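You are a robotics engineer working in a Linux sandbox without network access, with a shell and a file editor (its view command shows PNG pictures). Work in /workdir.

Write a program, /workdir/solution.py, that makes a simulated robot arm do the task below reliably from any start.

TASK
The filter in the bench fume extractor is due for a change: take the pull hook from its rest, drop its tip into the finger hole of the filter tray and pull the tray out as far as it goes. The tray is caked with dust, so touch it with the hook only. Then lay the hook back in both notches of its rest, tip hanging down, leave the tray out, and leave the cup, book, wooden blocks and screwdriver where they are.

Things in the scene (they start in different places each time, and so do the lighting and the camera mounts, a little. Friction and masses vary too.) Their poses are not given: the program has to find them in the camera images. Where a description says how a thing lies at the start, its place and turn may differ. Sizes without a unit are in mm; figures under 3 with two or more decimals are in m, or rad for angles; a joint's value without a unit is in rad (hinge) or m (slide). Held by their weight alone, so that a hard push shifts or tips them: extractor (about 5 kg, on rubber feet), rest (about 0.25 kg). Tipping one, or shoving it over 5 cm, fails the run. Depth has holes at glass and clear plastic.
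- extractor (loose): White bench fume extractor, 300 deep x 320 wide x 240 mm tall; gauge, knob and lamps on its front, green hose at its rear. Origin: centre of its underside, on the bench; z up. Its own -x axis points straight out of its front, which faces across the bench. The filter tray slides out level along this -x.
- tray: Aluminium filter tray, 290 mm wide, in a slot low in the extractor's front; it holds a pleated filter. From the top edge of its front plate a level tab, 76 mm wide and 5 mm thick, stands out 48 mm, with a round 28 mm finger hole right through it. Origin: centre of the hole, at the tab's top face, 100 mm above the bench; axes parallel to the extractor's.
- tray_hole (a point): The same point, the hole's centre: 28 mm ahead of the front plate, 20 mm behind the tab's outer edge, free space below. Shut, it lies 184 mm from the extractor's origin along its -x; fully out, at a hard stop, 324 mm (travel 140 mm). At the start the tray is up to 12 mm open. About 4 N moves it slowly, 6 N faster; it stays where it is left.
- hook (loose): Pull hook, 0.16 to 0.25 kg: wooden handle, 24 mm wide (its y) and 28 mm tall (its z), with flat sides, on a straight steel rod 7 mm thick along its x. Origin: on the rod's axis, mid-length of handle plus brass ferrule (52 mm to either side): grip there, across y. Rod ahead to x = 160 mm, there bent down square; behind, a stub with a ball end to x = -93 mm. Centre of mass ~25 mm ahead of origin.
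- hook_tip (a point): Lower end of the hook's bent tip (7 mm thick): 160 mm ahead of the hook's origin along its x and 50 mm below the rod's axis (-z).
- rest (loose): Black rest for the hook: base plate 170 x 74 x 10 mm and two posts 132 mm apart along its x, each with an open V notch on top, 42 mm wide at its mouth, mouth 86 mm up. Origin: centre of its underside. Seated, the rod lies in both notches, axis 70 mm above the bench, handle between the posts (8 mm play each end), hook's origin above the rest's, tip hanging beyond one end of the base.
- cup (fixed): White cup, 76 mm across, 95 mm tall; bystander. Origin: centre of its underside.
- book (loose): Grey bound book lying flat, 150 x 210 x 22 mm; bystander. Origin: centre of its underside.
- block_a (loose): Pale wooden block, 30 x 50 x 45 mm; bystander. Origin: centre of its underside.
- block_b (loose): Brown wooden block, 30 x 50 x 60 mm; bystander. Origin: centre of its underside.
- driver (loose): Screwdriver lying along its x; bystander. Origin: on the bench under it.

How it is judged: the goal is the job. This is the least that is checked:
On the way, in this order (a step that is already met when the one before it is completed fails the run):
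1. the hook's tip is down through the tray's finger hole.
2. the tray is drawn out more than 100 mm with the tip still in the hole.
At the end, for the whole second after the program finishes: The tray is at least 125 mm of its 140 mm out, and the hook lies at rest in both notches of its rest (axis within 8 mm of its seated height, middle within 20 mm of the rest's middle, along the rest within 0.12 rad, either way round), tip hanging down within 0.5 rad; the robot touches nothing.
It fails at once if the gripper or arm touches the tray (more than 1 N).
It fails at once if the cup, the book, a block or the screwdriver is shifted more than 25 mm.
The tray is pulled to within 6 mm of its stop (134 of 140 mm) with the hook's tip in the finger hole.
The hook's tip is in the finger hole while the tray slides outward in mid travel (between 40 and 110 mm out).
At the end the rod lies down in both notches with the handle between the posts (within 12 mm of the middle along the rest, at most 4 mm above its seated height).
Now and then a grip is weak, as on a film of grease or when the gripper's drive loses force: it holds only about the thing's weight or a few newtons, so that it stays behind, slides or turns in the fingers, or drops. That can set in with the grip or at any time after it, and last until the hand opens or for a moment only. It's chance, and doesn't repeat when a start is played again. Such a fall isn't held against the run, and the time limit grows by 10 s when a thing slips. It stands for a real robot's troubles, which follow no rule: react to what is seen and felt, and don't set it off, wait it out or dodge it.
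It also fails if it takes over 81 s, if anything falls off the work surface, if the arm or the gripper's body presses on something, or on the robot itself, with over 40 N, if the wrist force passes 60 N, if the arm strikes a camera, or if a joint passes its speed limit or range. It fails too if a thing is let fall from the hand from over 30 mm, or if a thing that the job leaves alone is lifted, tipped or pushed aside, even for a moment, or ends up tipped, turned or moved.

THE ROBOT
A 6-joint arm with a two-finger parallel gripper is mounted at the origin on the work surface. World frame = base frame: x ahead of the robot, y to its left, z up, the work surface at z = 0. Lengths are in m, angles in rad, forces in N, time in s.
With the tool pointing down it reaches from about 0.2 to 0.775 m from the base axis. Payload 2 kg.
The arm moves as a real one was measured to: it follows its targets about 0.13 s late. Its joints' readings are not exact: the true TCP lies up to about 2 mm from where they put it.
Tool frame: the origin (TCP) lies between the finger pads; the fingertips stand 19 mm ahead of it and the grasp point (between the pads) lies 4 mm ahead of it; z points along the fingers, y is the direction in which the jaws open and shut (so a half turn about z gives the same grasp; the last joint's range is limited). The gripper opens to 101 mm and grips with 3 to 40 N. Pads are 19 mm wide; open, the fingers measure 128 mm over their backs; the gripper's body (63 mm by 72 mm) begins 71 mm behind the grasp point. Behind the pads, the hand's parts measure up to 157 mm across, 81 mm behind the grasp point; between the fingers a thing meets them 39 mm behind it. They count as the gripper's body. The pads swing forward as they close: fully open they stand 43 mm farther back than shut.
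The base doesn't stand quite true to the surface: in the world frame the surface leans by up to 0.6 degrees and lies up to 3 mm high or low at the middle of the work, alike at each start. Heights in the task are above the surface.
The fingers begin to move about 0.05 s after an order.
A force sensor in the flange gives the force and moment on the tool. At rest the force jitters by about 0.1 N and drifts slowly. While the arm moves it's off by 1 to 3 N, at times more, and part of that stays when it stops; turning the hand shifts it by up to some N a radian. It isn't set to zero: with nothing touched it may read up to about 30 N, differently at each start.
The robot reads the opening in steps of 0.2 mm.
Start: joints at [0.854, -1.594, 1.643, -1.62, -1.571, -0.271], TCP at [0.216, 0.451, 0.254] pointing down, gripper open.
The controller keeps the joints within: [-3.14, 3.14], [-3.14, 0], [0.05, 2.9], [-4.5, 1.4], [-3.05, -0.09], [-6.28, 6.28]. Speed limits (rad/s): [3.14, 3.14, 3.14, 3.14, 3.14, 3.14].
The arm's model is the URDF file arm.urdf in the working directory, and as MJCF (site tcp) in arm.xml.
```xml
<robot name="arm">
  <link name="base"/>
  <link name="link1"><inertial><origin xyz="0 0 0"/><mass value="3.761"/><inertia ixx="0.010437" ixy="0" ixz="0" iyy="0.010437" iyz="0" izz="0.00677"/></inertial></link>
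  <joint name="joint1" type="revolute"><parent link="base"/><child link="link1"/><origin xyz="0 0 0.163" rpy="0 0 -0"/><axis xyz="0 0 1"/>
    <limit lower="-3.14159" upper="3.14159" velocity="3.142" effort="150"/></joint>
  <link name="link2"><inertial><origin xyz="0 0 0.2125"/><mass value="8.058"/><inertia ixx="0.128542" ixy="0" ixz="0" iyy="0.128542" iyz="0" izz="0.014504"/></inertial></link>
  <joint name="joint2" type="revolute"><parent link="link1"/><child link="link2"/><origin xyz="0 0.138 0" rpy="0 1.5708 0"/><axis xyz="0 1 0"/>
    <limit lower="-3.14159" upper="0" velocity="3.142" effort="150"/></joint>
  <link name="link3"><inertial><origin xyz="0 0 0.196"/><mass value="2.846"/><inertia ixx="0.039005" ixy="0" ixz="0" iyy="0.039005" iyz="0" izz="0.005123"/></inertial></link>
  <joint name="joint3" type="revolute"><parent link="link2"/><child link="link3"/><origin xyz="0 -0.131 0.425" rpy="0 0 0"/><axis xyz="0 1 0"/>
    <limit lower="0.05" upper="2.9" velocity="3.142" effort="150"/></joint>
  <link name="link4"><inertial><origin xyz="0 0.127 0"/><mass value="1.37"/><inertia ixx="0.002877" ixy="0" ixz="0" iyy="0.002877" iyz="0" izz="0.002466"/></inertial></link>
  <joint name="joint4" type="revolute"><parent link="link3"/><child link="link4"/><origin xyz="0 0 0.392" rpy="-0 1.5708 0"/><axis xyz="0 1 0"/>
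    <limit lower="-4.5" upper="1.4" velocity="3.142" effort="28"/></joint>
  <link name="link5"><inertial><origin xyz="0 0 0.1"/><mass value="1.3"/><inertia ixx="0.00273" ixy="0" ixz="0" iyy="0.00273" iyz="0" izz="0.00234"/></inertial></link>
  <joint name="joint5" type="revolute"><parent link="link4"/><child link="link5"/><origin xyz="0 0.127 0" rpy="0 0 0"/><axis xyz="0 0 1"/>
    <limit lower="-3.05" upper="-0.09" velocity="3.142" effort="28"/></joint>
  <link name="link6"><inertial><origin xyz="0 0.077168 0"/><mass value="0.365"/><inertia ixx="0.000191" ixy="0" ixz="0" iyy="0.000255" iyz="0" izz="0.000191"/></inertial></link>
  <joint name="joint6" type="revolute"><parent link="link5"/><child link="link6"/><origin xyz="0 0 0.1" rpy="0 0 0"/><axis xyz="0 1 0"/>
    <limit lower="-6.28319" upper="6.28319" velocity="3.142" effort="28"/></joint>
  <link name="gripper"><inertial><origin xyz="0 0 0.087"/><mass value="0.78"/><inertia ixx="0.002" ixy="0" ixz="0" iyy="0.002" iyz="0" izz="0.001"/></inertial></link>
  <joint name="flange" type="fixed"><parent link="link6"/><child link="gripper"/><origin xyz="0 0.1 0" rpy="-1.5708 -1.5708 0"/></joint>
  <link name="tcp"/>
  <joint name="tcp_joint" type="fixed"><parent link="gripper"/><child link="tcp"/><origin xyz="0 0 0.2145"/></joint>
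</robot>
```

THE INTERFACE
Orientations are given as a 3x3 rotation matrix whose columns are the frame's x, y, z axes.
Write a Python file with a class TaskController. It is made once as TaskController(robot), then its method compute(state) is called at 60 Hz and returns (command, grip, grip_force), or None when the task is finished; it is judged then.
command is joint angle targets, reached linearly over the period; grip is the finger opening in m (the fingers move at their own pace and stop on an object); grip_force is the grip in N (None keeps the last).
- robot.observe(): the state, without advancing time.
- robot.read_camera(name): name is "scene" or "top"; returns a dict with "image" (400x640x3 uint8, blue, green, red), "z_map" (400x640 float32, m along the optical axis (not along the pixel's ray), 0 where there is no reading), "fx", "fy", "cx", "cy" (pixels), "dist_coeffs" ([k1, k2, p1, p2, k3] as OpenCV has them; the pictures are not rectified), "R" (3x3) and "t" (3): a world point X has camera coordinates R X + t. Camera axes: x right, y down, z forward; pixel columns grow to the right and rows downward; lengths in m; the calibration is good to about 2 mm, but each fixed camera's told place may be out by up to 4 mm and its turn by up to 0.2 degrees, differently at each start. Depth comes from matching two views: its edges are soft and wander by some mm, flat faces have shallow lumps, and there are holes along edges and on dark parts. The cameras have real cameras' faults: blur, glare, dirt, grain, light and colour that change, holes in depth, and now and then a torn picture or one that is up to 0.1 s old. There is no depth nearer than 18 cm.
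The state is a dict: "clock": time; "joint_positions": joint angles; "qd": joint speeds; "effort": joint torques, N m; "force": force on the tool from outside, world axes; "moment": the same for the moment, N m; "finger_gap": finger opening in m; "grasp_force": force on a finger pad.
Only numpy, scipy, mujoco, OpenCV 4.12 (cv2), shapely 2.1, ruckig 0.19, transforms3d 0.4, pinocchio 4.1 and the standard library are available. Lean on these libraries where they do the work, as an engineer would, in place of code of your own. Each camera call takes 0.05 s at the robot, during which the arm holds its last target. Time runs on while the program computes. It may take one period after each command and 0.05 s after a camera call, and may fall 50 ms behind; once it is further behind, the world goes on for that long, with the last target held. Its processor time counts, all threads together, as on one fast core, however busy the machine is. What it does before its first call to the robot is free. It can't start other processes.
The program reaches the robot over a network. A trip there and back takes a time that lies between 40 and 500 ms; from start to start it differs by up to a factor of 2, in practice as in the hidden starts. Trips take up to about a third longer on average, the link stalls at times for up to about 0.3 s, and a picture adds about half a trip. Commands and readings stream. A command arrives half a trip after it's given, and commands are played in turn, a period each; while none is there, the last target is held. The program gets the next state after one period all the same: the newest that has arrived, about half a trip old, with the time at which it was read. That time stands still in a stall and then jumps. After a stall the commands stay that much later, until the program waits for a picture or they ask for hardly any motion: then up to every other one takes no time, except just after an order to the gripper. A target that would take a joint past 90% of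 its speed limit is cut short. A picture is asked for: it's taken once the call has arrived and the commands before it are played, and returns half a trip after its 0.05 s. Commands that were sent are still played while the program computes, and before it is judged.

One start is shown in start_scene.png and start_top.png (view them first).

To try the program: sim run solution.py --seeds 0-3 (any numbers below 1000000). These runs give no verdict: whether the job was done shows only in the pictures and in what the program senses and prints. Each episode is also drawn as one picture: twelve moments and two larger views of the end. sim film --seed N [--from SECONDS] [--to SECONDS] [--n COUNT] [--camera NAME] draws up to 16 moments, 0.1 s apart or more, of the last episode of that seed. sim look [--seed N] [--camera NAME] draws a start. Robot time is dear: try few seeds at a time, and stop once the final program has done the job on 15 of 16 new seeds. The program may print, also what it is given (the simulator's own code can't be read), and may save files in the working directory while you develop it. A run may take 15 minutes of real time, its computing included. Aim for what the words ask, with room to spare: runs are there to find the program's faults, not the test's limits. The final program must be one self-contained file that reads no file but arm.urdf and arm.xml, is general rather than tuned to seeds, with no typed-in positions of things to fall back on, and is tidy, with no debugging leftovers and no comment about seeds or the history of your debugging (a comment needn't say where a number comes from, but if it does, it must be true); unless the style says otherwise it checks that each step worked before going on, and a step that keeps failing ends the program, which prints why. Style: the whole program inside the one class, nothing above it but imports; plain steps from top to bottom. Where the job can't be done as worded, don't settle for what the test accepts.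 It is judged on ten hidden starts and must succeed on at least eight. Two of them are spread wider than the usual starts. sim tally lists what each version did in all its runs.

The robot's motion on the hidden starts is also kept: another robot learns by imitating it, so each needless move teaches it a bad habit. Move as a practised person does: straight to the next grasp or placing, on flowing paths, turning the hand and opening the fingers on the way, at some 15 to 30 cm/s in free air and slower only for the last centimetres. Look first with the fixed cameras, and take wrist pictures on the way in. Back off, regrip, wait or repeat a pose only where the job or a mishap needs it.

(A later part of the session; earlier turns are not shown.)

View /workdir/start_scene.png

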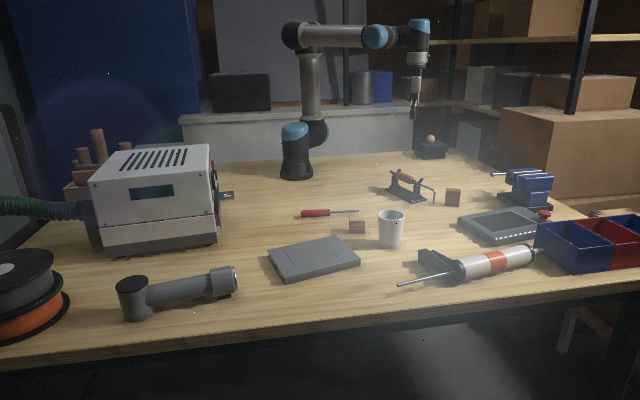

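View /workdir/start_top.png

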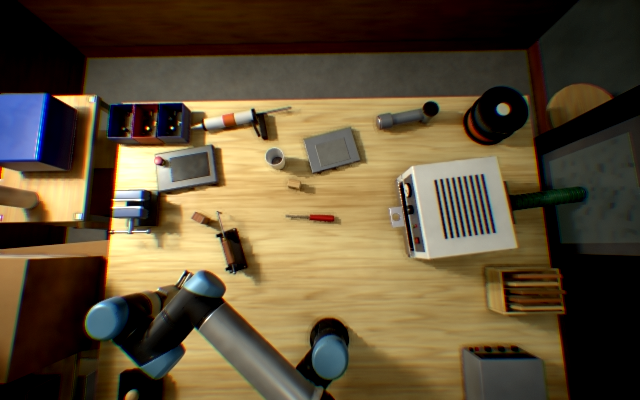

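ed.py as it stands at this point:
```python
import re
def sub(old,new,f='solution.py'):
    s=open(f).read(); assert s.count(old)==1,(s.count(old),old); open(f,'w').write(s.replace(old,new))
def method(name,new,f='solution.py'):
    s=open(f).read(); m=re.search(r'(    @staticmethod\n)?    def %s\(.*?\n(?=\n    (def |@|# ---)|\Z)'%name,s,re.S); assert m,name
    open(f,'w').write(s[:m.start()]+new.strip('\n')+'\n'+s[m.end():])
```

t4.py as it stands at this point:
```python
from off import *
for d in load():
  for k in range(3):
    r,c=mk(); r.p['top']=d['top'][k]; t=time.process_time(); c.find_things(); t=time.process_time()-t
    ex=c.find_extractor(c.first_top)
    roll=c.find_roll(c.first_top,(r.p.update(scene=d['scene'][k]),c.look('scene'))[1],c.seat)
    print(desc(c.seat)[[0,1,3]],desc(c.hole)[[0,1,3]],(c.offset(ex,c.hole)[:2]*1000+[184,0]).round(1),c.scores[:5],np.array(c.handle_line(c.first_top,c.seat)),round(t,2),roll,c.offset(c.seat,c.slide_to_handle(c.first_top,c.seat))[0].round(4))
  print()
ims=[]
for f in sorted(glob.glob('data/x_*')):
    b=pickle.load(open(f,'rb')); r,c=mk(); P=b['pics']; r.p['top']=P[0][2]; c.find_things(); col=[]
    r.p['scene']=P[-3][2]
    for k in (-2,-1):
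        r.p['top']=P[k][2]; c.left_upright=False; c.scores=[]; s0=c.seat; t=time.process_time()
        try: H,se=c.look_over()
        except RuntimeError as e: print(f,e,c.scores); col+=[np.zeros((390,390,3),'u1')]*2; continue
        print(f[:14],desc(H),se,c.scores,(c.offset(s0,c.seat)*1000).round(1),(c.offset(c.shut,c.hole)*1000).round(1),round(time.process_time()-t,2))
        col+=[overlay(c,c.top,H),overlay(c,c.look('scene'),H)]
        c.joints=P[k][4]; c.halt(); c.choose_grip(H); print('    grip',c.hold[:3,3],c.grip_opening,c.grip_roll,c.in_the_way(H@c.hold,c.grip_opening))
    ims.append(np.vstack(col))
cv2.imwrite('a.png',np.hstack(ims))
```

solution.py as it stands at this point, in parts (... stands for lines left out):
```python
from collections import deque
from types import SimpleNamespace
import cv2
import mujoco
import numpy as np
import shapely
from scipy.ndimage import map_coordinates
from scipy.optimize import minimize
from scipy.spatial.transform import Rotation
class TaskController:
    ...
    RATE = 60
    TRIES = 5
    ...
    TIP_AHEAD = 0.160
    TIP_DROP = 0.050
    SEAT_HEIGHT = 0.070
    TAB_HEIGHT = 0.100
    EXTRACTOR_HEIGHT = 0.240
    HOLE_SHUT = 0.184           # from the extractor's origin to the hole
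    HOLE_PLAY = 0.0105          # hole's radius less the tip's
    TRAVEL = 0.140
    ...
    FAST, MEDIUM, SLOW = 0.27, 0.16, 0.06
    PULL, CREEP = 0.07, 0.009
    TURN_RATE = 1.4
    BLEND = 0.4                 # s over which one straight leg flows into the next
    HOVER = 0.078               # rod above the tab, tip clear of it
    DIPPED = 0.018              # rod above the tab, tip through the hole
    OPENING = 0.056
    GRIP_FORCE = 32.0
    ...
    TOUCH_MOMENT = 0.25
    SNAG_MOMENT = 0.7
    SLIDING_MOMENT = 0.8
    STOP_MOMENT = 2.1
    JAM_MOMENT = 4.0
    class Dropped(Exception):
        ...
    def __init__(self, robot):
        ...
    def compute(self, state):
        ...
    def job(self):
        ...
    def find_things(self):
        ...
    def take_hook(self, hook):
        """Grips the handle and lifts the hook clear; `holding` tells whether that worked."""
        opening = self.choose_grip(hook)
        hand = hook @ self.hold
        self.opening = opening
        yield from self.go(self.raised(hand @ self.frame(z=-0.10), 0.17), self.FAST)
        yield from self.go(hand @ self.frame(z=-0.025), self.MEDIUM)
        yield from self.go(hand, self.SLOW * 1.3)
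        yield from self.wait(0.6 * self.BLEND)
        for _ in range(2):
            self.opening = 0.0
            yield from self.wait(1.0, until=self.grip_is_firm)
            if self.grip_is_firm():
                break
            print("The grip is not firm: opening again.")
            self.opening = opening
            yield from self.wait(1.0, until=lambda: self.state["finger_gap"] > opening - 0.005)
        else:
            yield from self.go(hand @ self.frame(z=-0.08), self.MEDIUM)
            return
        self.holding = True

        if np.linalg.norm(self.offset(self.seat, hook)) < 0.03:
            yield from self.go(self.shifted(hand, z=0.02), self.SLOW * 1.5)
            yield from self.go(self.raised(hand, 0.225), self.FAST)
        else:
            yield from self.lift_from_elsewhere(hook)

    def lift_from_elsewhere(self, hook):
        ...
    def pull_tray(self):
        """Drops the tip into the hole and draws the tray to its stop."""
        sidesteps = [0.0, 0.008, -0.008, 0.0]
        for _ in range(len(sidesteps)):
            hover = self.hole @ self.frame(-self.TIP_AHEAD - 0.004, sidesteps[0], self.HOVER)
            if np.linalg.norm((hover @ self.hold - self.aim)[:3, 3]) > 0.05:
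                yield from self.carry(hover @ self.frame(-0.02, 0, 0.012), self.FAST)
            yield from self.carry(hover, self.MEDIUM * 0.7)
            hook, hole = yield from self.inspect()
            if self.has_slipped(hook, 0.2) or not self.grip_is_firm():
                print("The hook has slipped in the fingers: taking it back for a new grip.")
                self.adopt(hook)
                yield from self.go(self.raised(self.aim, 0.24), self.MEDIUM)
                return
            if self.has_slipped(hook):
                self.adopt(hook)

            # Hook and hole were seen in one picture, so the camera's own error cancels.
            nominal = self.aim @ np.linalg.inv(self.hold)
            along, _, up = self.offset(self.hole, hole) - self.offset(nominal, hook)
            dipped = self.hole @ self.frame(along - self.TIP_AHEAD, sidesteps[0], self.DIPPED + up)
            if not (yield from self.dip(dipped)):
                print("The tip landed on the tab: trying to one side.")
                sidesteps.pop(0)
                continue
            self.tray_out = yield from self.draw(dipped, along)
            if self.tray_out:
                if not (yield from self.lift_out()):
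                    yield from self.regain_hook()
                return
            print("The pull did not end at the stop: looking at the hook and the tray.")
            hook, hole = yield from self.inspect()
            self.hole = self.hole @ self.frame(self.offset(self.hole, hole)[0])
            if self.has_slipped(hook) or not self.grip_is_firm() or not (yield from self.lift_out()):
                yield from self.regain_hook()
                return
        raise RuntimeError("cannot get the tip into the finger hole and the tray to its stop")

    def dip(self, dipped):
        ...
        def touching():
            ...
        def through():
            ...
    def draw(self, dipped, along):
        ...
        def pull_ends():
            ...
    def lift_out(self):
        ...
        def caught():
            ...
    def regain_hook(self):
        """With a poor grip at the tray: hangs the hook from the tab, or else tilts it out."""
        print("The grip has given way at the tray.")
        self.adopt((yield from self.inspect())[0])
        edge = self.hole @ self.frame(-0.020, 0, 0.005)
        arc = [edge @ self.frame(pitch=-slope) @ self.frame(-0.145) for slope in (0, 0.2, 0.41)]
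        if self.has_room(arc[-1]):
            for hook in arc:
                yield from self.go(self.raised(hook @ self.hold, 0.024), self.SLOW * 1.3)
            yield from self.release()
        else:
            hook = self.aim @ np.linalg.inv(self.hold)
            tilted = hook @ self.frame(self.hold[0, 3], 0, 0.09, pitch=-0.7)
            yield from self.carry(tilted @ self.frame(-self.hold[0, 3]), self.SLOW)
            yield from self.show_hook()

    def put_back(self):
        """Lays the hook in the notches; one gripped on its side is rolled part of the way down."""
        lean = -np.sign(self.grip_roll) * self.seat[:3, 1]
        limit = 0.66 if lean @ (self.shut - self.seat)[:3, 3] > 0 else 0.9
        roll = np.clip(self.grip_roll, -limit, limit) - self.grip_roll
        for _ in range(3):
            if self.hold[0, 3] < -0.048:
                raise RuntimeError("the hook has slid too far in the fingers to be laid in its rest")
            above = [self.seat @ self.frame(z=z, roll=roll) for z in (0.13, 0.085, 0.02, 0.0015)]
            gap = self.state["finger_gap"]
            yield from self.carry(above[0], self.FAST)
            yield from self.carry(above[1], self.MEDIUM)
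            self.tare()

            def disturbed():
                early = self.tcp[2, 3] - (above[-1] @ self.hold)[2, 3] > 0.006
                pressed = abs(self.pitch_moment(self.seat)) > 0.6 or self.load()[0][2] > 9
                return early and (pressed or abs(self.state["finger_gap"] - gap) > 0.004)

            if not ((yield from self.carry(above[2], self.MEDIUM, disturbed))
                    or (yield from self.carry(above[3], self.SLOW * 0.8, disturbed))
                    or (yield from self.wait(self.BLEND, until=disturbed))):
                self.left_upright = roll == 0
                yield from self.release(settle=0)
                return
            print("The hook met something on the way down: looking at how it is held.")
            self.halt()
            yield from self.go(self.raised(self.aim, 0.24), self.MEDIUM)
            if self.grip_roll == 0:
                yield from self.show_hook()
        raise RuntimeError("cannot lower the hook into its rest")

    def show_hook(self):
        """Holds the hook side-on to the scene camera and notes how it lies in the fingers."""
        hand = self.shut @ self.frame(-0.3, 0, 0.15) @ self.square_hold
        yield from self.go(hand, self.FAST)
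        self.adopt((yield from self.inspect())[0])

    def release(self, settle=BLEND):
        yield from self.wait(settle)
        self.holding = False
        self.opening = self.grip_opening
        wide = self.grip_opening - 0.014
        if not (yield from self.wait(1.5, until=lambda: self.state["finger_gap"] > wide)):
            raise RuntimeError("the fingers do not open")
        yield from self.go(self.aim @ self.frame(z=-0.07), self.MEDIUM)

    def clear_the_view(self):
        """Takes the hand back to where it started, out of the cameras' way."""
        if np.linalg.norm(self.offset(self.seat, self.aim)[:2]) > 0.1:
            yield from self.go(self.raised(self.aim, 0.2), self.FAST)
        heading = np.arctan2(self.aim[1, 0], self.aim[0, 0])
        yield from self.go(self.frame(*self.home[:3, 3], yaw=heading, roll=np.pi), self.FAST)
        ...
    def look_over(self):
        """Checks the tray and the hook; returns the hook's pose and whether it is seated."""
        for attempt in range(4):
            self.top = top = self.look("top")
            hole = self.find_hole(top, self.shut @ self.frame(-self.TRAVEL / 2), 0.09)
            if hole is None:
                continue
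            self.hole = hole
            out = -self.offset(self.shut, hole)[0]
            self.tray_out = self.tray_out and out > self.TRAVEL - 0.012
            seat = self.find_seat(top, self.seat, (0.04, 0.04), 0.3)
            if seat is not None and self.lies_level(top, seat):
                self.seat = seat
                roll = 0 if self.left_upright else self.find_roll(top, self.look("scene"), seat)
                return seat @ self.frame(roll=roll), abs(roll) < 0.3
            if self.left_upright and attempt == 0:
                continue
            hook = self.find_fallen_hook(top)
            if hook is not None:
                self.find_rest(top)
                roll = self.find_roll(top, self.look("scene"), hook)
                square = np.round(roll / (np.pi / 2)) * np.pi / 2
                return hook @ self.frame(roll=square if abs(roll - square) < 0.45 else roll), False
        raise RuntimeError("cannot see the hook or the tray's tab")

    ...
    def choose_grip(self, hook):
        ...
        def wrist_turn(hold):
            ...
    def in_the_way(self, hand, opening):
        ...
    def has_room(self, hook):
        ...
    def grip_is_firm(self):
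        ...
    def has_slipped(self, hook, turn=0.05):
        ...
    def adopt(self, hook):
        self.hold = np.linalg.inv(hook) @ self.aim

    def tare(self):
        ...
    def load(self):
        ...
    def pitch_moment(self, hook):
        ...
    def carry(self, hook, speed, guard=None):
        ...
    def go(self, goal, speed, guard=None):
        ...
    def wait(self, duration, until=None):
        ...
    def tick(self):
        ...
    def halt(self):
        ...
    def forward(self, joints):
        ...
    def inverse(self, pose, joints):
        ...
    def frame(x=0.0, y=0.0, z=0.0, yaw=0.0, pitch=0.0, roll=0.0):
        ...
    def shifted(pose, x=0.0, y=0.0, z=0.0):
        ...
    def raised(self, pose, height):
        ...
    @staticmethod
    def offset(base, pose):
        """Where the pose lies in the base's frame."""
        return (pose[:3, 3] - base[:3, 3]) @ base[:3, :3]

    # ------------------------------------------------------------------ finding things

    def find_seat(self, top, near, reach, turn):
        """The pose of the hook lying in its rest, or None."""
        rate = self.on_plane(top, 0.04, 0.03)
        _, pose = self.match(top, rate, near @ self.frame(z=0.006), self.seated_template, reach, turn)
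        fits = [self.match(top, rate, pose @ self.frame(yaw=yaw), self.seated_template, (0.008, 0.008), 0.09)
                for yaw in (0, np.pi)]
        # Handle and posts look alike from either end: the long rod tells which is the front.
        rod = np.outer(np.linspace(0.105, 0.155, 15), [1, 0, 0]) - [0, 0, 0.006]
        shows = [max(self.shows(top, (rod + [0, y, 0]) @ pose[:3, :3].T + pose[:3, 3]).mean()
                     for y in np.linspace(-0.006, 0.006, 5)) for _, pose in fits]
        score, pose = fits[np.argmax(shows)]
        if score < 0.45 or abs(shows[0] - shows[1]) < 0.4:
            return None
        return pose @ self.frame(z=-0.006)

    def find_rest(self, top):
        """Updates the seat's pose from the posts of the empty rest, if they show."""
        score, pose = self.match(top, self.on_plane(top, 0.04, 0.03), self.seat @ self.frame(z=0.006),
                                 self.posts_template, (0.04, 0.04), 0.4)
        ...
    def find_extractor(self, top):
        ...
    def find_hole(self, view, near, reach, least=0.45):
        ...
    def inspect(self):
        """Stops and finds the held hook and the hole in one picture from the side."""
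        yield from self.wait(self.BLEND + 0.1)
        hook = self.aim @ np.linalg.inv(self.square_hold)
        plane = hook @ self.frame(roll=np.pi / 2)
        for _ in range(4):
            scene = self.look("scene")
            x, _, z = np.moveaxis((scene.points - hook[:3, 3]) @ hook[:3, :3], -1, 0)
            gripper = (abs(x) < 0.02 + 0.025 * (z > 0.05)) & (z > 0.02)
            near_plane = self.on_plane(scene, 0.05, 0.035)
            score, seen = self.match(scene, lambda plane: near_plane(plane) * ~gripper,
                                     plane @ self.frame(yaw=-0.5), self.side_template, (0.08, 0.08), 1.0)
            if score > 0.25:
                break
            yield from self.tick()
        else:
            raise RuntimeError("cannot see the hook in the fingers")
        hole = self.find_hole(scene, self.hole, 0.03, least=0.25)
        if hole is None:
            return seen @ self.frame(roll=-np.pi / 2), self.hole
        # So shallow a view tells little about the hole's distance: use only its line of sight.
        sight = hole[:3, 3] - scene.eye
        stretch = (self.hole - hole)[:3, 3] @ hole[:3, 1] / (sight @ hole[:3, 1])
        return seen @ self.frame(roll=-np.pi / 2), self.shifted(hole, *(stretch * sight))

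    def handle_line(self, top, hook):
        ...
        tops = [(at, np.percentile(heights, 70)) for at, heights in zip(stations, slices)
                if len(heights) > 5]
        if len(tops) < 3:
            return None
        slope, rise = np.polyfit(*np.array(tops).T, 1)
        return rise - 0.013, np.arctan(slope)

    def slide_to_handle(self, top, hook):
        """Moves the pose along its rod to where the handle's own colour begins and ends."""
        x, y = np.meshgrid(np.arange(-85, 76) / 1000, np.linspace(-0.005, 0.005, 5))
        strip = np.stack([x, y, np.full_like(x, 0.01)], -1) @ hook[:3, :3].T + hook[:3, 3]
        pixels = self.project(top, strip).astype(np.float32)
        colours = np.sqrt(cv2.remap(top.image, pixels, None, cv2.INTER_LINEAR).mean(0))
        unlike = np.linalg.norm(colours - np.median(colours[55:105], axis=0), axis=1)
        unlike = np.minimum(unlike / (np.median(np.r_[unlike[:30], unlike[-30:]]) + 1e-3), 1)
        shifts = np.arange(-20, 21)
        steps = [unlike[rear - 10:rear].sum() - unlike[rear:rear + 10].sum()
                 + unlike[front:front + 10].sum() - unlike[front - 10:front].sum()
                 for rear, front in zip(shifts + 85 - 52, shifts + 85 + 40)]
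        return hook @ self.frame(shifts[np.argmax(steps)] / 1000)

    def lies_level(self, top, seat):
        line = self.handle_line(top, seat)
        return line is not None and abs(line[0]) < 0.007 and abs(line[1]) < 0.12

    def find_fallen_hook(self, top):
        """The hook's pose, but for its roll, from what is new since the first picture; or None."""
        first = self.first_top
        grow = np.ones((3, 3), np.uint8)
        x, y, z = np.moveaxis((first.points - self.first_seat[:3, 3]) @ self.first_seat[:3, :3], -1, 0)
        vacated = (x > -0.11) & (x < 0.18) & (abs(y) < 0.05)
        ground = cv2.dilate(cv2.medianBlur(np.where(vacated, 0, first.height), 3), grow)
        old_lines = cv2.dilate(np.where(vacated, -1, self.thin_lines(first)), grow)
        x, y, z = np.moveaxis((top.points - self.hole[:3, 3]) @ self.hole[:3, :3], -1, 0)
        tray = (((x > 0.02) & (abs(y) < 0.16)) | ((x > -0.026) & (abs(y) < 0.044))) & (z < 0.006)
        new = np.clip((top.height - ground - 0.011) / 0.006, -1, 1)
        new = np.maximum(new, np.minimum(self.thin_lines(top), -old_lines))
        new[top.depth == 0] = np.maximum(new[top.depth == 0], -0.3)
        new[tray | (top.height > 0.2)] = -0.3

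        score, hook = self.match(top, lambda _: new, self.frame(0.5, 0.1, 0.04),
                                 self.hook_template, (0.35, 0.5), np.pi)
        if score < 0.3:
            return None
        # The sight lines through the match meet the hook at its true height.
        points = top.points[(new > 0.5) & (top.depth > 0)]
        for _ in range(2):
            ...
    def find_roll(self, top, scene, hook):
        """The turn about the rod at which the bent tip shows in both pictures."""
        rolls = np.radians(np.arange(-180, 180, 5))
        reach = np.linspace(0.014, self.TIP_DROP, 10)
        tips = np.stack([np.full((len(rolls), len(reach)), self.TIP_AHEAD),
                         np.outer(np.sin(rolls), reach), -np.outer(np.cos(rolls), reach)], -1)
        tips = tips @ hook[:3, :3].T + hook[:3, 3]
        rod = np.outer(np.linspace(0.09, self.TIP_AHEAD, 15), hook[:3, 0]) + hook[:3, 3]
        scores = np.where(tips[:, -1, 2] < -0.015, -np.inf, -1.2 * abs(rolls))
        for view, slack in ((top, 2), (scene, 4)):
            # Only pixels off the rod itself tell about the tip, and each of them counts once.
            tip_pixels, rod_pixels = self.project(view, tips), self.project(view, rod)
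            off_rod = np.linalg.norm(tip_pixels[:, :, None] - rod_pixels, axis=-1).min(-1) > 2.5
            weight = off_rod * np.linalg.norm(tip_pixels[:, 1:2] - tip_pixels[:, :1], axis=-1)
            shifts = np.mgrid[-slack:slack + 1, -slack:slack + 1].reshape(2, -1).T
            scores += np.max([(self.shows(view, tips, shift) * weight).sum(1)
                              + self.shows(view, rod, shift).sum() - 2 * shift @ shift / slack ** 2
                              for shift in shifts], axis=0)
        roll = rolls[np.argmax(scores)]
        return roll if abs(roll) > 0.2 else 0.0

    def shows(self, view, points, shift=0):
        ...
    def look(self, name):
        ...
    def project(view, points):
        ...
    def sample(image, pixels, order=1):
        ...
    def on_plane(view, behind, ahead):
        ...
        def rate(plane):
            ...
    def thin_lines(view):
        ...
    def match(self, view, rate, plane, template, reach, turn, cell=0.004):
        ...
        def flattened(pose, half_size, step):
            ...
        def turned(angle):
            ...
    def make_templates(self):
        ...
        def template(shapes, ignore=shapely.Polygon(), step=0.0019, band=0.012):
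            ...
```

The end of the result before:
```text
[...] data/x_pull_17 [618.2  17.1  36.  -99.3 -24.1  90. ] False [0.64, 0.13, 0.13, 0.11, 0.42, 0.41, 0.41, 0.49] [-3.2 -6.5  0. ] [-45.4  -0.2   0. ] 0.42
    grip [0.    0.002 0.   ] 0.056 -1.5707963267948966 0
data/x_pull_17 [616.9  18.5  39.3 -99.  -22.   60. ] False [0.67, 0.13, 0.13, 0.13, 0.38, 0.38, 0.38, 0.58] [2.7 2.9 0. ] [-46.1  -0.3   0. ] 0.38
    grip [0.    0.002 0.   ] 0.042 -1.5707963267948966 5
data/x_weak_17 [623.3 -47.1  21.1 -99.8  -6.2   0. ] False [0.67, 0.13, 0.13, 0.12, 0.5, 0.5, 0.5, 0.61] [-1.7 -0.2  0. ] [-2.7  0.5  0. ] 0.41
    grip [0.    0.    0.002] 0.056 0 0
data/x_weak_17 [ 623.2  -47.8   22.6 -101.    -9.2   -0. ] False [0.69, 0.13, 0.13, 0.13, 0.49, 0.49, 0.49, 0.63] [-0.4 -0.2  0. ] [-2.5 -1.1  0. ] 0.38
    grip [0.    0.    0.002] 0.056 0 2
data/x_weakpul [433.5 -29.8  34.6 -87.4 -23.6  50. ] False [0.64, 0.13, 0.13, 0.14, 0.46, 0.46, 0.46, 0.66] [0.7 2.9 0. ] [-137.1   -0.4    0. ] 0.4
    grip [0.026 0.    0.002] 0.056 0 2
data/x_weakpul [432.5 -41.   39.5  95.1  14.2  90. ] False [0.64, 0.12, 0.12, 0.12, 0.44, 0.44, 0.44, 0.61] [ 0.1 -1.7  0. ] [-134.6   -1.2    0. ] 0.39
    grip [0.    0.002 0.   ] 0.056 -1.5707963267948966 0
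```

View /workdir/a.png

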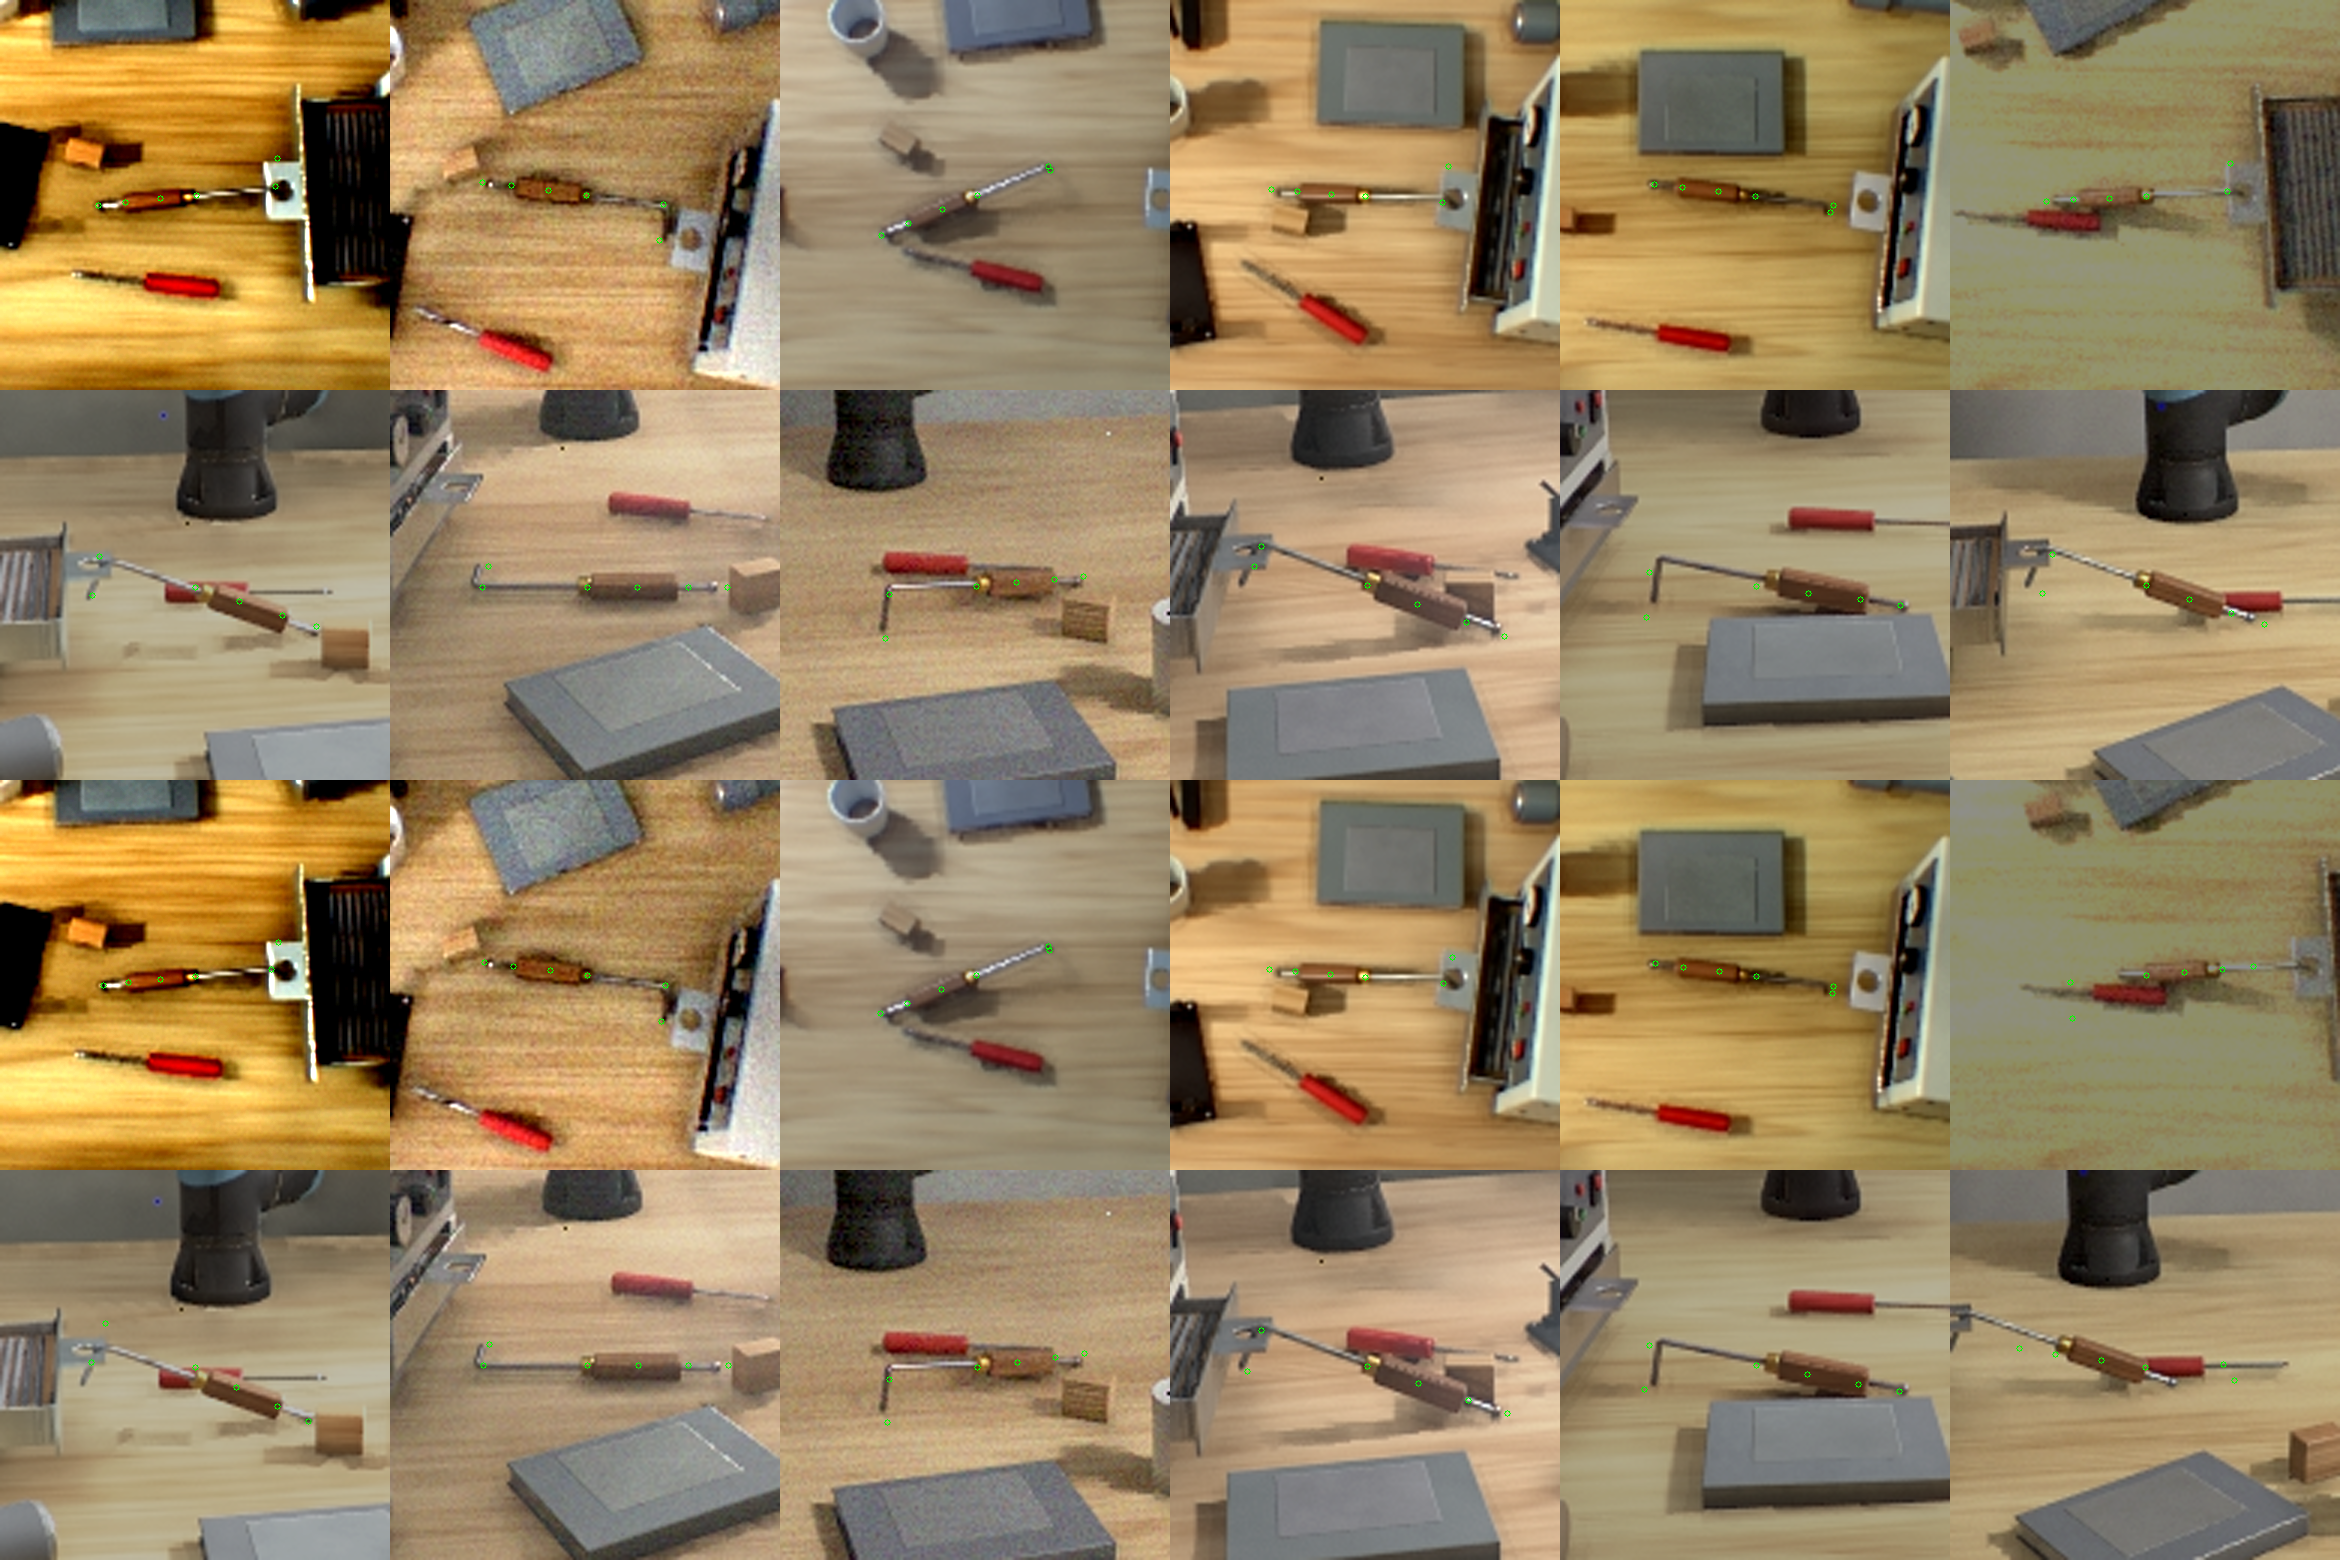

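```bash
cd /workdir; python3 - <<'E'
from ed import *
s=open('solution.py').read(); i=s.index('    def slide_to_handle'); j=s.index('    def lies_level'); open('solution.py','w').write(s[:i]+s[j:])
method('find_seat','''
    def find_seat(self, top, near, reach, turn):
        """The pose of the hook lying in its rest, or None."""
        rate = self.on_plane(top, 0.04, 0.03)
        _, pose = self.match(top, rate, near @ self.frame(z=0.006), self.seated_template, reach, turn)
        # Handle and posts look alike from either end: the long rod tells which is the front.
        fits = [self.match(top, rate, pose @ self.frame(yaw=yaw), self.seated_template, (0.008, 0.008), 0.09)
                for yaw in (0, np.pi)]
        rods = [self.rod_shows(top, pose) for _, pose in fits]
        score, pose = fits[np.argmax(rods)]
        if score < 0.45 or abs(rods[0] - rods[1]) < 0.4:
            return None
        return pose @ self.frame(z=-0.006)
''')
method('lies_level','''
    def lies_level(self, top, seat):
        line = self.handle_line(top, seat)
        return line is not None and abs(line[0]) < 0.008 and abs(line[1]) < 0.15

    def what_is_new(self, top):
        """Rates each pixel from -1 to 1 for showing something that was not there at the start."""
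        first, seat = self.first_top, self.first_seat
        grow = np.ones((3, 3), np.uint8)
        x, y, _ = np.moveaxis((first.points - seat[:3, 3]) @ seat[:3, :3], -1, 0)
        vacated = (x > -0.11) & (x < 0.18) & (abs(y) < 0.05)
        ground = cv2.dilate(cv2.medianBlur(np.where(vacated, 0, first.height), 3), grow)
        old_lines = cv2.dilate(np.where(vacated, -1, self.thin_lines(first)), grow)
        new = np.clip((top.height - ground - 0.011) / 0.006, -1, 1)
        new = np.maximum(new, np.minimum(self.thin_lines(top), -old_lines))
        new[top.depth == 0] = np.maximum(new[top.depth == 0], -0.3)
        x, y, z = np.moveaxis((top.points - self.hole[:3, 3]) @ self.hole[:3, :3], -1, 0)
        tray = (((x > 0.02) & (abs(y) < 0.16)) | ((x > -0.026) & (abs(y) < 0.044))) & (z < 0.006)
        new[tray | (top.height > 0.2)] = -0.3
        return new
''')
method('find_fallen_hook','''
    def find_fallen_hook(self, top, scene):
        """The hook's pose wherever it has come to lie, or None."""
        new = self.what_is_new(top)

        def fit(near, reach=(0.016, 0.012), turn=0.1):
            return self.match(top, lambda _: new, near, self.hook_template, reach, turn)

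        score, hook = fit(self.frame(0.5, 0.1, 0.04), (0.35, 0.5), np.pi)
        # The match gives the line of sight to the handle; the depth on that line gives its place.
        sight = (hook[:3, 3] - top.eye) / np.linalg.norm(hook[:3, 3] - top.eye)
        rays = top.points[(new > 0.5) & (top.depth > 0)] - top.eye
        rays = rays[np.linalg.norm(np.cross(rays, sight), axis=1) < 0.015]
        if score < 0.3 or len(rays) < 5:
            return None
        hook[:3, 3] = top.eye + sight * (np.median(rays @ sight) + 0.011)
        for _ in range(2):
            line = self.handle_line(top, hook)
            if line is None:
                return None
            _, hook = fit(hook @ self.frame(z=line[0], pitch=-line[1]))

        to_hole = (self.hole - hook)[:3, 3]
        distance, heading = np.hypot(*to_hole[:2]), np.arctan2(to_hole[1], to_hole[0])
        askew = np.sin(heading - np.arctan2(hook[1, 0], hook[0, 0]))
        if 0.125 < distance < 0.175 and abs(askew) < 0.12 and hook[2, 3] > 0.028:
            slope = np.arcsin(np.clip((to_hole[2] + 0.006) / self.TIP_AHEAD, -1, 1))
            elbow = self.frame(*self.hole[:2, 3], self.TAB_HEIGHT + 0.009, yaw=heading)
            return elbow @ self.frame(-0.008, pitch=-slope) @ self.frame(-self.TIP_AHEAD)

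        _, hook = max((fit(hook @ self.frame(yaw=yaw)) for yaw in (0, np.pi)),
                      key=lambda found: 5 * found[0] + self.rod_shows(top, found[1]))
        pitch = -np.arcsin(hook[2, 0]) if hook[2, 3] > 0.017 else 0.0
        hook = self.frame(*hook[:2, 3], max(hook[2, 3], 0.012), np.arctan2(hook[1, 0], hook[0, 0]), pitch)
        roll = self.find_roll(top, scene, hook)
        square = np.round(roll / (np.pi / 2)) * np.pi / 2
        return hook @ self.frame(roll=square if abs(roll - square) < 0.45 else roll)

    def rod_shows(self, view, hook):
        """Rates from -1 to 1 how well the rod is seen ahead of the handle."""
        rod = np.outer(np.linspace(0.105, 0.155, 15), hook[:3, 0]) + hook[:3, 3]
        return max(self.shows(view, rod + y * hook[:3, 1]).mean() for y in np.linspace(-0.006, 0.006, 5))
''')
sub("return roll if abs(roll) > 0.2 else 0.0","return roll if abs(roll) > 0.3 else 0.0")
sub("""            hook = self.find_fallen_hook(top)
            if hook is not None:
                self.find_rest(top)
                roll = self.find_roll(top, self.look("scene"), hook)
                square = np.round(roll / (np.pi / 2)) * np.pi / 2
                return hook @ self.frame(roll=square if abs(roll - square) < 0.45 else roll), False
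""","""            hook = self.find_fallen_hook(top, self.look("scene"))
            if hook is not None:
                self.find_rest(top)
                return hook, False
""")
sub("abs(roll) < 0.3\n","roll == 0\n")
sub("""        hole = self.find_hole(scene, self.hole, 0.03, least=0.25)
        if hole is None:
            return seen @ self.frame(roll=-np.pi / 2), self.hole
""","""        hook = seen @ self.frame(roll=-np.pi / 2 - self.grip_roll)
        hole = self.find_hole(scene, self.hole, 0.03, least=0.25)
        if hole is None:
            return hook, self.hole
""")
sub("""        return seen @ self.frame(roll=-np.pi / 2), self.shifted(hole, *(stretch * sight))
""","""        hole = self.shifted(hole, *(stretch * sight))
        too_high = hole[2, 3] - self.TAB_HEIGHT
        return self.shifted(hook, z=-too_high), self.shifted(hole, z=-too_high)
""")
sub("""        hook = self.aim @ np.linalg.inv(self.square_hold)
        plane = hook @ self.frame(roll=np.pi / 2)
""","""        square = self.aim @ np.linalg.inv(self.square_hold) @ self.frame(roll=self.grip_roll)
        plane = square @ self.frame(roll=np.pi / 2)
""")
sub("np.moveaxis((scene.points - hook[:3, 3]) @ hook[:3, :3], -1, 0)","np.moveaxis((scene.points - square[:3, 3]) @ square[:3, :3], -1, 0)")
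sub("hand = self.shut @ self.frame(-0.3, 0, 0.15) @ self.square_hold","hand = self.shut @ self.frame(-0.3, 0, 0.15, roll=-self.grip_roll) @ self.square_hold")
method('put_back','''
    def put_back(self):
        """Lays the hook in the notches; one gripped on its side is rolled part of the way down."""
        lean = -np.sign(self.grip_roll) * self.seat[:3, 1]
        limit = 0.66 if lean @ (self.shut - self.seat)[:3, 3] > 0 else 0.9
        roll = np.clip(self.grip_roll, -limit, limit) - self.grip_roll
        nudge = 0.0
        for _ in range(3):
            if self.hold_known_by is None:
                yield from self.show_hook()
            if self.hold[0, 3] < -0.048:
                raise RuntimeError("the hook has slid too far in the fingers to be laid in its rest")
            if (yield from self.lower(self.seat @ self.frame(nudge, 0, 0.0015, roll=roll))):
                self.left_upright = roll == 0
                yield from self.release()
                return
            print("The hook met something on the way down: lifting it again.")
            if self.hold_known_by == "camera":
                nudge -= 0.007 * np.sign(self.pitch_moment(self.seat))
            self.hold_known_by = None
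            yield from self.go(self.raised(self.aim, 0.24), self.MEDIUM)
        raise RuntimeError("cannot lower the hook into its rest")

    def lower(self, hook):
        """Brings the hook down to this pose; False if it meets something before that."""
        gap = self.state["finger_gap"]
        yield from self.carry(self.shifted(hook, z=0.125), self.FAST)
        yield from self.carry(self.shifted(hook, z=0.08), self.MEDIUM)
        if self.hold_known_by == "rest":
            legs = [(0.02, self.MEDIUM), (0.0, self.SLOW * 0.8)]
        else:
            yield from self.carry(self.shifted(hook, z=0.05), self.MEDIUM * 0.6)
            legs = [(0.028, self.SLOW), (0.0, self.SLOW * 0.35)]
        self.tare()

        def disturbed():
            early = self.tcp[2, 3] - (hook @ self.hold)[2, 3] > 0.006
            pressed = abs(self.pitch_moment(self.seat)) > 0.55 or self.load()[0][2] > 9
            return early and (pressed or abs(self.state["finger_gap"] - gap) > 0.004)

        for height, speed in legs:
            if (yield from self.carry(self.shifted(hook, z=height), speed, disturbed)):
                return False
        if (yield from self.wait(self.BLEND, until=disturbed)):
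            self.halt()
            return False
        return True
''')
sub("""    def release(self, settle=BLEND):
        yield from self.wait(settle)
""","""    def release(self):
""")
sub("""self.SLOW * 1.3)
            yield from self.release()""","""self.SLOW * 1.3)
            yield from self.wait(self.BLEND)
            yield from self.release()""")
sub("""        self.hold = np.linalg.inv(hook) @ self.aim
""","""        self.hold = np.linalg.inv(hook) @ self.aim
        self.hold_known_by = "camera"
""")
sub("""        if np.linalg.norm(self.offset(self.seat, hook)) < 0.03:
""","""        if np.linalg.norm(self.offset(self.seat, hook)) < 1e-6:
            self.hold_known_by = "rest"
""")
sub("""        else:
            yield from self.lift_from_elsewhere(hook)""","""        else:
            self.hold_known_by = None
            yield from self.lift_from_elsewhere(hook)""")
sub("""            if self.has_slipped(hook):
                self.adopt(hook)""","""            if self.has_slipped(hook) or self.hold_known_by != "rest":
                self.adopt(hook)""")
E
cat > mkdev.py <<'E'
import sys
inject=sys.argv[2] if len(sys.argv)>2 else ''
open(sys.argv[1],'w').write(open('solution.py').read()+'''

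Base=TaskController
INJECT=%r
class TaskController(Base):
    def __init__(s,robot):
        s.log=[]; s.pics=[]; s.n={}; s.fired=None; s.over=False
        class R:
            def read_camera(_,n):
                c=robot.read_camera(n); s.pics.append((n,s.where(),c,robot.observe(),s.joints.copy())); return c
        Base.__init__(s,R())
    def where(s):
        import sys
        g=s.steps; names=[]
        if g.gi_running:
            f=sys._getframe(3); return f.f_code.co_name
        while g is not None and g.gi_frame is not None:
            names.append(g.gi_code.co_name); g=g.gi_yieldfrom
        names=[n for n in names if n not in('go','carry','tick','wait','job','inspect_')]
        return names[-1] if names else ''
    def inspect(s):
        h,o=yield from Base.inspect(s); ch=s.hold@np.linalg.inv(s.aim)@h
        print('  inspect t=%%.1f dx %%.1f dz %%.1f pitch %%.3f hole'%%(s.state['clock'],ch[0,3]*1e3,ch[2,3]*1e3,-np.arcsin(ch[2,0])),(s.offset(s.hole,o)*1e3).round(1))
        return h,o
    def draw(s,d,*a):
        h0=s.hole; st=s.TRAVEL+s.offset(s.shut,s.hole)[0]
        r=yield from Base.draw(s,d,*a); print('  draw',r,'planned %%.1f got %%.1f'%%(st*1e3,-s.offset(h0,s.hole)[0]*1e3)); return r
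    def look_over(s):
        s0=s.seat; h,ok=Base.look_over(s)
        print('  look t=%%.1f'%%s.state['clock'],ok,'hook',(h[:3,3]*1e3).round(),Rotation.from_matrix(h[:3,:3]).as_euler('ZYX',degrees=True).round(),'seat moved',(s.offset(s0,s.seat)*1e3).round(1),'out %%.1f'%%(-s.offset(s.shut,s.hole)[0]*1e3),np.round(s.handle_line(s.top,h) or 0,3))
        return h,ok
    def compute(s,st):
        r=Base.compute(s,st)
        if r is None:
            import pickle,time
            fn='/workdir/data/r_%%d.pkl'%%time.time_ns(); print(fn)
            pickle.dump(dict(log=s.log,pics=s.pics),open(fn,'wb')); return None
        w=s.where(); s.n[w]=s.n.get(w,0)+1; q,g,f=r
        if INJECT and not s.over:
            kind,phase,n=INJECT.split(':')
            if s.fired is None and w==phase and s.n[w]>=int(n) and g==0: s.fired=len(s.log); print('  INJECT',INJECT)
            if s.fired is not None:
                k=len(s.log)-s.fired
                if g>0: s.over=True
                elif kind=='weak': f=max(3.,f-3*k)
                elif kind=='brief': f=max(3.,f-3*k); s.over=k>50
                elif kind=='drop': g=.034; s.over=k>20
                elif kind=='loose': g=.0246; s.over=k>25
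        s.log.append((w,st,q.copy(),g)); return q,g,f
'''%inject)
E
sed -i 's/,c.offset(c.seat,c.slide_to_handle(c.first_top,c.seat))\[0\].round(4))/)/' t4.py; python3 t4.py | tail -26 | grep -v grip; python3 mkdev.py dev.py; sim run dev.py --seeds 10-13
```

```text
[489.9 225.6  12.6] [ 593.9 -186.7  -97.3] [-0.2 -0.6] [0.63, 0.63, 0.56, 0.72, 0.74] [-0.0022 -0.0008] 0.3 0.0

data/x_back_17 [491.6 -20.7  42.4 -86.9 -24.6   0. ] False [0.65, 0.15, 0.15, 0.15, 0.41, 0.41, 0.41, 0.61] [ 0.4 -2.9  0. ] [-118.6    0.2    0. ] 0.32
data/x_back_17 [490.9 -20.7  41.  -87.1 -25.1   0. ] False [0.64, 0.15, 0.15, 0.14, 0.38, 0.38, 0.37, 0.58] [ 1. -1.  0.] [-119.2   -1.1    0. ] 0.29
data/x_carry_1 [583.2   4.8  13.  -96.    0.  -90. ] False [0.67, 0.11, 0.11, 0.1, 0.45, 0.44, 0.44, 0.44, 0.4, 0.54] [-1.4 -1.3  0. ] [-4.2  0.5  0. ] 0.43
data/x_carry_1 [582.5   1.5  14.2 -96.4   0.  -90. ] False [0.69, 0.17, 0.17, 0.19, 0.46, 0.45, 0.45, 0.45, 0.41, 0.61] [1.3 0.7 0. ] [-4.3  0.8  0. ] 0.43
data/x_carry_1 [485.8 117.9  21.6 -68.6  -7.    0. ] False [0.69, 0.13, 0.13, 0.13, 0.51, 0.51, 0.51, 0.51, 0.42, 0.65] [-1.  -1.6  0. ] [-1.9  0.3  0. ] 0.44
data/x_carry_1 [487.2 118.   22.9 -68.7  -4.9   0. ] False [0.69, 0.13, 0.13, 0.13, 0.51, 0.51, 0.51, 0.51, 0.43, 0.67] [-0.   0.3  0. ] [-2.2  1.3  0. ] 0.41
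data/x_pull_17 [617.    8.2  40.5 -96.5 -25.3   0. ] False [0.64, 0.13, 0.13, 0.11, 0.42, 0.41, 0.41, 0.49] [-3.2 -6.5  0. ] [-45.4  -0.2   0. ] 0.33
data/x_pull_17 [615.8  11.   45.  -96.  -23.6   0. ] False [0.67, 0.13, 0.13, 0.13, 0.38, 0.38, 0.38, 0.58] [2.7 2.9 0. ] [-46.1  -0.3   0. ] 0.31
data/x_weak_17 [624.6 -39.2  20.2 -99.8  -6.2   0. ] False [0.67, 0.13, 0.13, 0.12, 0.5, 0.5, 0.5, 0.5, 0.42, 0.61] [-1.7 -0.2  0. ] [-2.7  0.5  0. ] 0.46
data/x_weak_17 [ 624.9  -38.    21.  -101.    -9.2    0. ] False [0.69, 0.13, 0.13, 0.13, 0.49, 0.49, 0.49, 0.49, 0.4, 0.63] [-0.4 -0.2  0. ] [-2.5 -1.1  0. ] 0.4
data/x_weakpul [434.  -41.4  41.1 -88.3 -25.1   0. ] False [0.64, 0.13, 0.13, 0.14, 0.46, 0.46, 0.46, 0.66] [0.7 2.9 0. ] [-137.1   -0.4    0. ] 0.35
data/x_weakpul [432.6 -42.7  43.8 -88.1 -24.    0. ] False [0.64, 0.12, 0.12, 0.12, 0.44, 0.44, 0.44, 0.61] [ 0.1 -1.7  0. ] [-134.6   -1.2    0. ] 0.3
seed 10: ran (18.52 s, 0.41 s of it while the program computed)
  peaks (forces smoothed over 0.04 s; joint_speed as a share of its limit): {'wrist_N': 21.2, 'joint_speed': 0.35}
  printed:
      inspect t=6.2 dx 2.0 dz 0.6 pitch 0.003 hole [-3.5 -0.  -0. ]
      draw True planned 135.2 got 128.5
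      look t=16.7 True hook [510. 241.  70.] [12.  0.  0.] seat moved [-1.4  0.2  0. ] out 134.9 [-0.001  0.051]
    Done: the tray is out and the hook is back in its rest.
    /workdir/data/r_1799225077967050635.pkl
seed 11: ran (18.25 s, 0.41 s of it while the program computed)
  peaks (forces smoothed over 0.04 s; joint_speed as a share of its limit): {'wrist_N': 19.04, 'joint_speed': 0.36}
  printed:
      inspect t=5.9 dx 9.5 dz 0.4 pitch -0.001 hole [ 8.3 -0.   0. ]
      draw True planned 135.2 got 132.4
      look t=16.4 True hook [364. 256.  70.] [4. 0. 0.] seat moved [-1.3 -1.3  0. ] out 133.9 [-0.004 -0.07 ]
    Done: the tray is out and the hook is back in its rest.
    /workdir/data/r_1799225078844744383.pkl
seed 12: ran (19.11 s, 0.42 s of it while the program computed)
  peaks (forces smoothed over 0.04 s; joint_speed as a share of its limit): {'wrist_N': 19.63, 'joint_speed': 0.35}
  printed:
      inspect t=6.1 dx 4.2 dz -0.5 pitch -0.010 hole [ 2.3 -0.   0. ]
      draw True planned 138.0 got 136.7
      look t=17.2 True hook [468. 310.  70.] [15.  0.  0.] seat moved [1.1 1.3 0. ] out 138.2 [-0.002  0.107]
    Done: the tray is out and the hook is back in its rest.
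    /workdir/data/r_1799225078181420825.pkl
seed 13: ran (18.49 s, 0.42 s of it while the program computed)
  peaks (forces smoothed over 0.04 s; joint_speed as a share of its limit): {'wrist_N': 18.01, 'joint_speed': 0.3}
  printed:
      inspect t=6.0 dx -2.9 dz -1.2 pitch -0.011 hole [2.8 0.  0. ]
      draw True planned 136.9 got 133.8
      look t=16.6 True hook [439. 401.  70.] [-3.  0.  0.] seat moved [0.  0.1 0. ] out 135.2 [-0.004 -0.037]
    Done: the tray is out and the hook is back in its rest.
    /workdir/data/r_1799225078179879922.pkl
seed 10 drawn, picture: /workdir/pics/film_22_10.png
seed 11 drawn, picture: /workdir/pics/film_22_11.png
seed 12 drawn, picture: /workdir/pics/film_22_12.png
seed 13 drawn, picture: /workdir/pics/film_22_13.png
4 run
```

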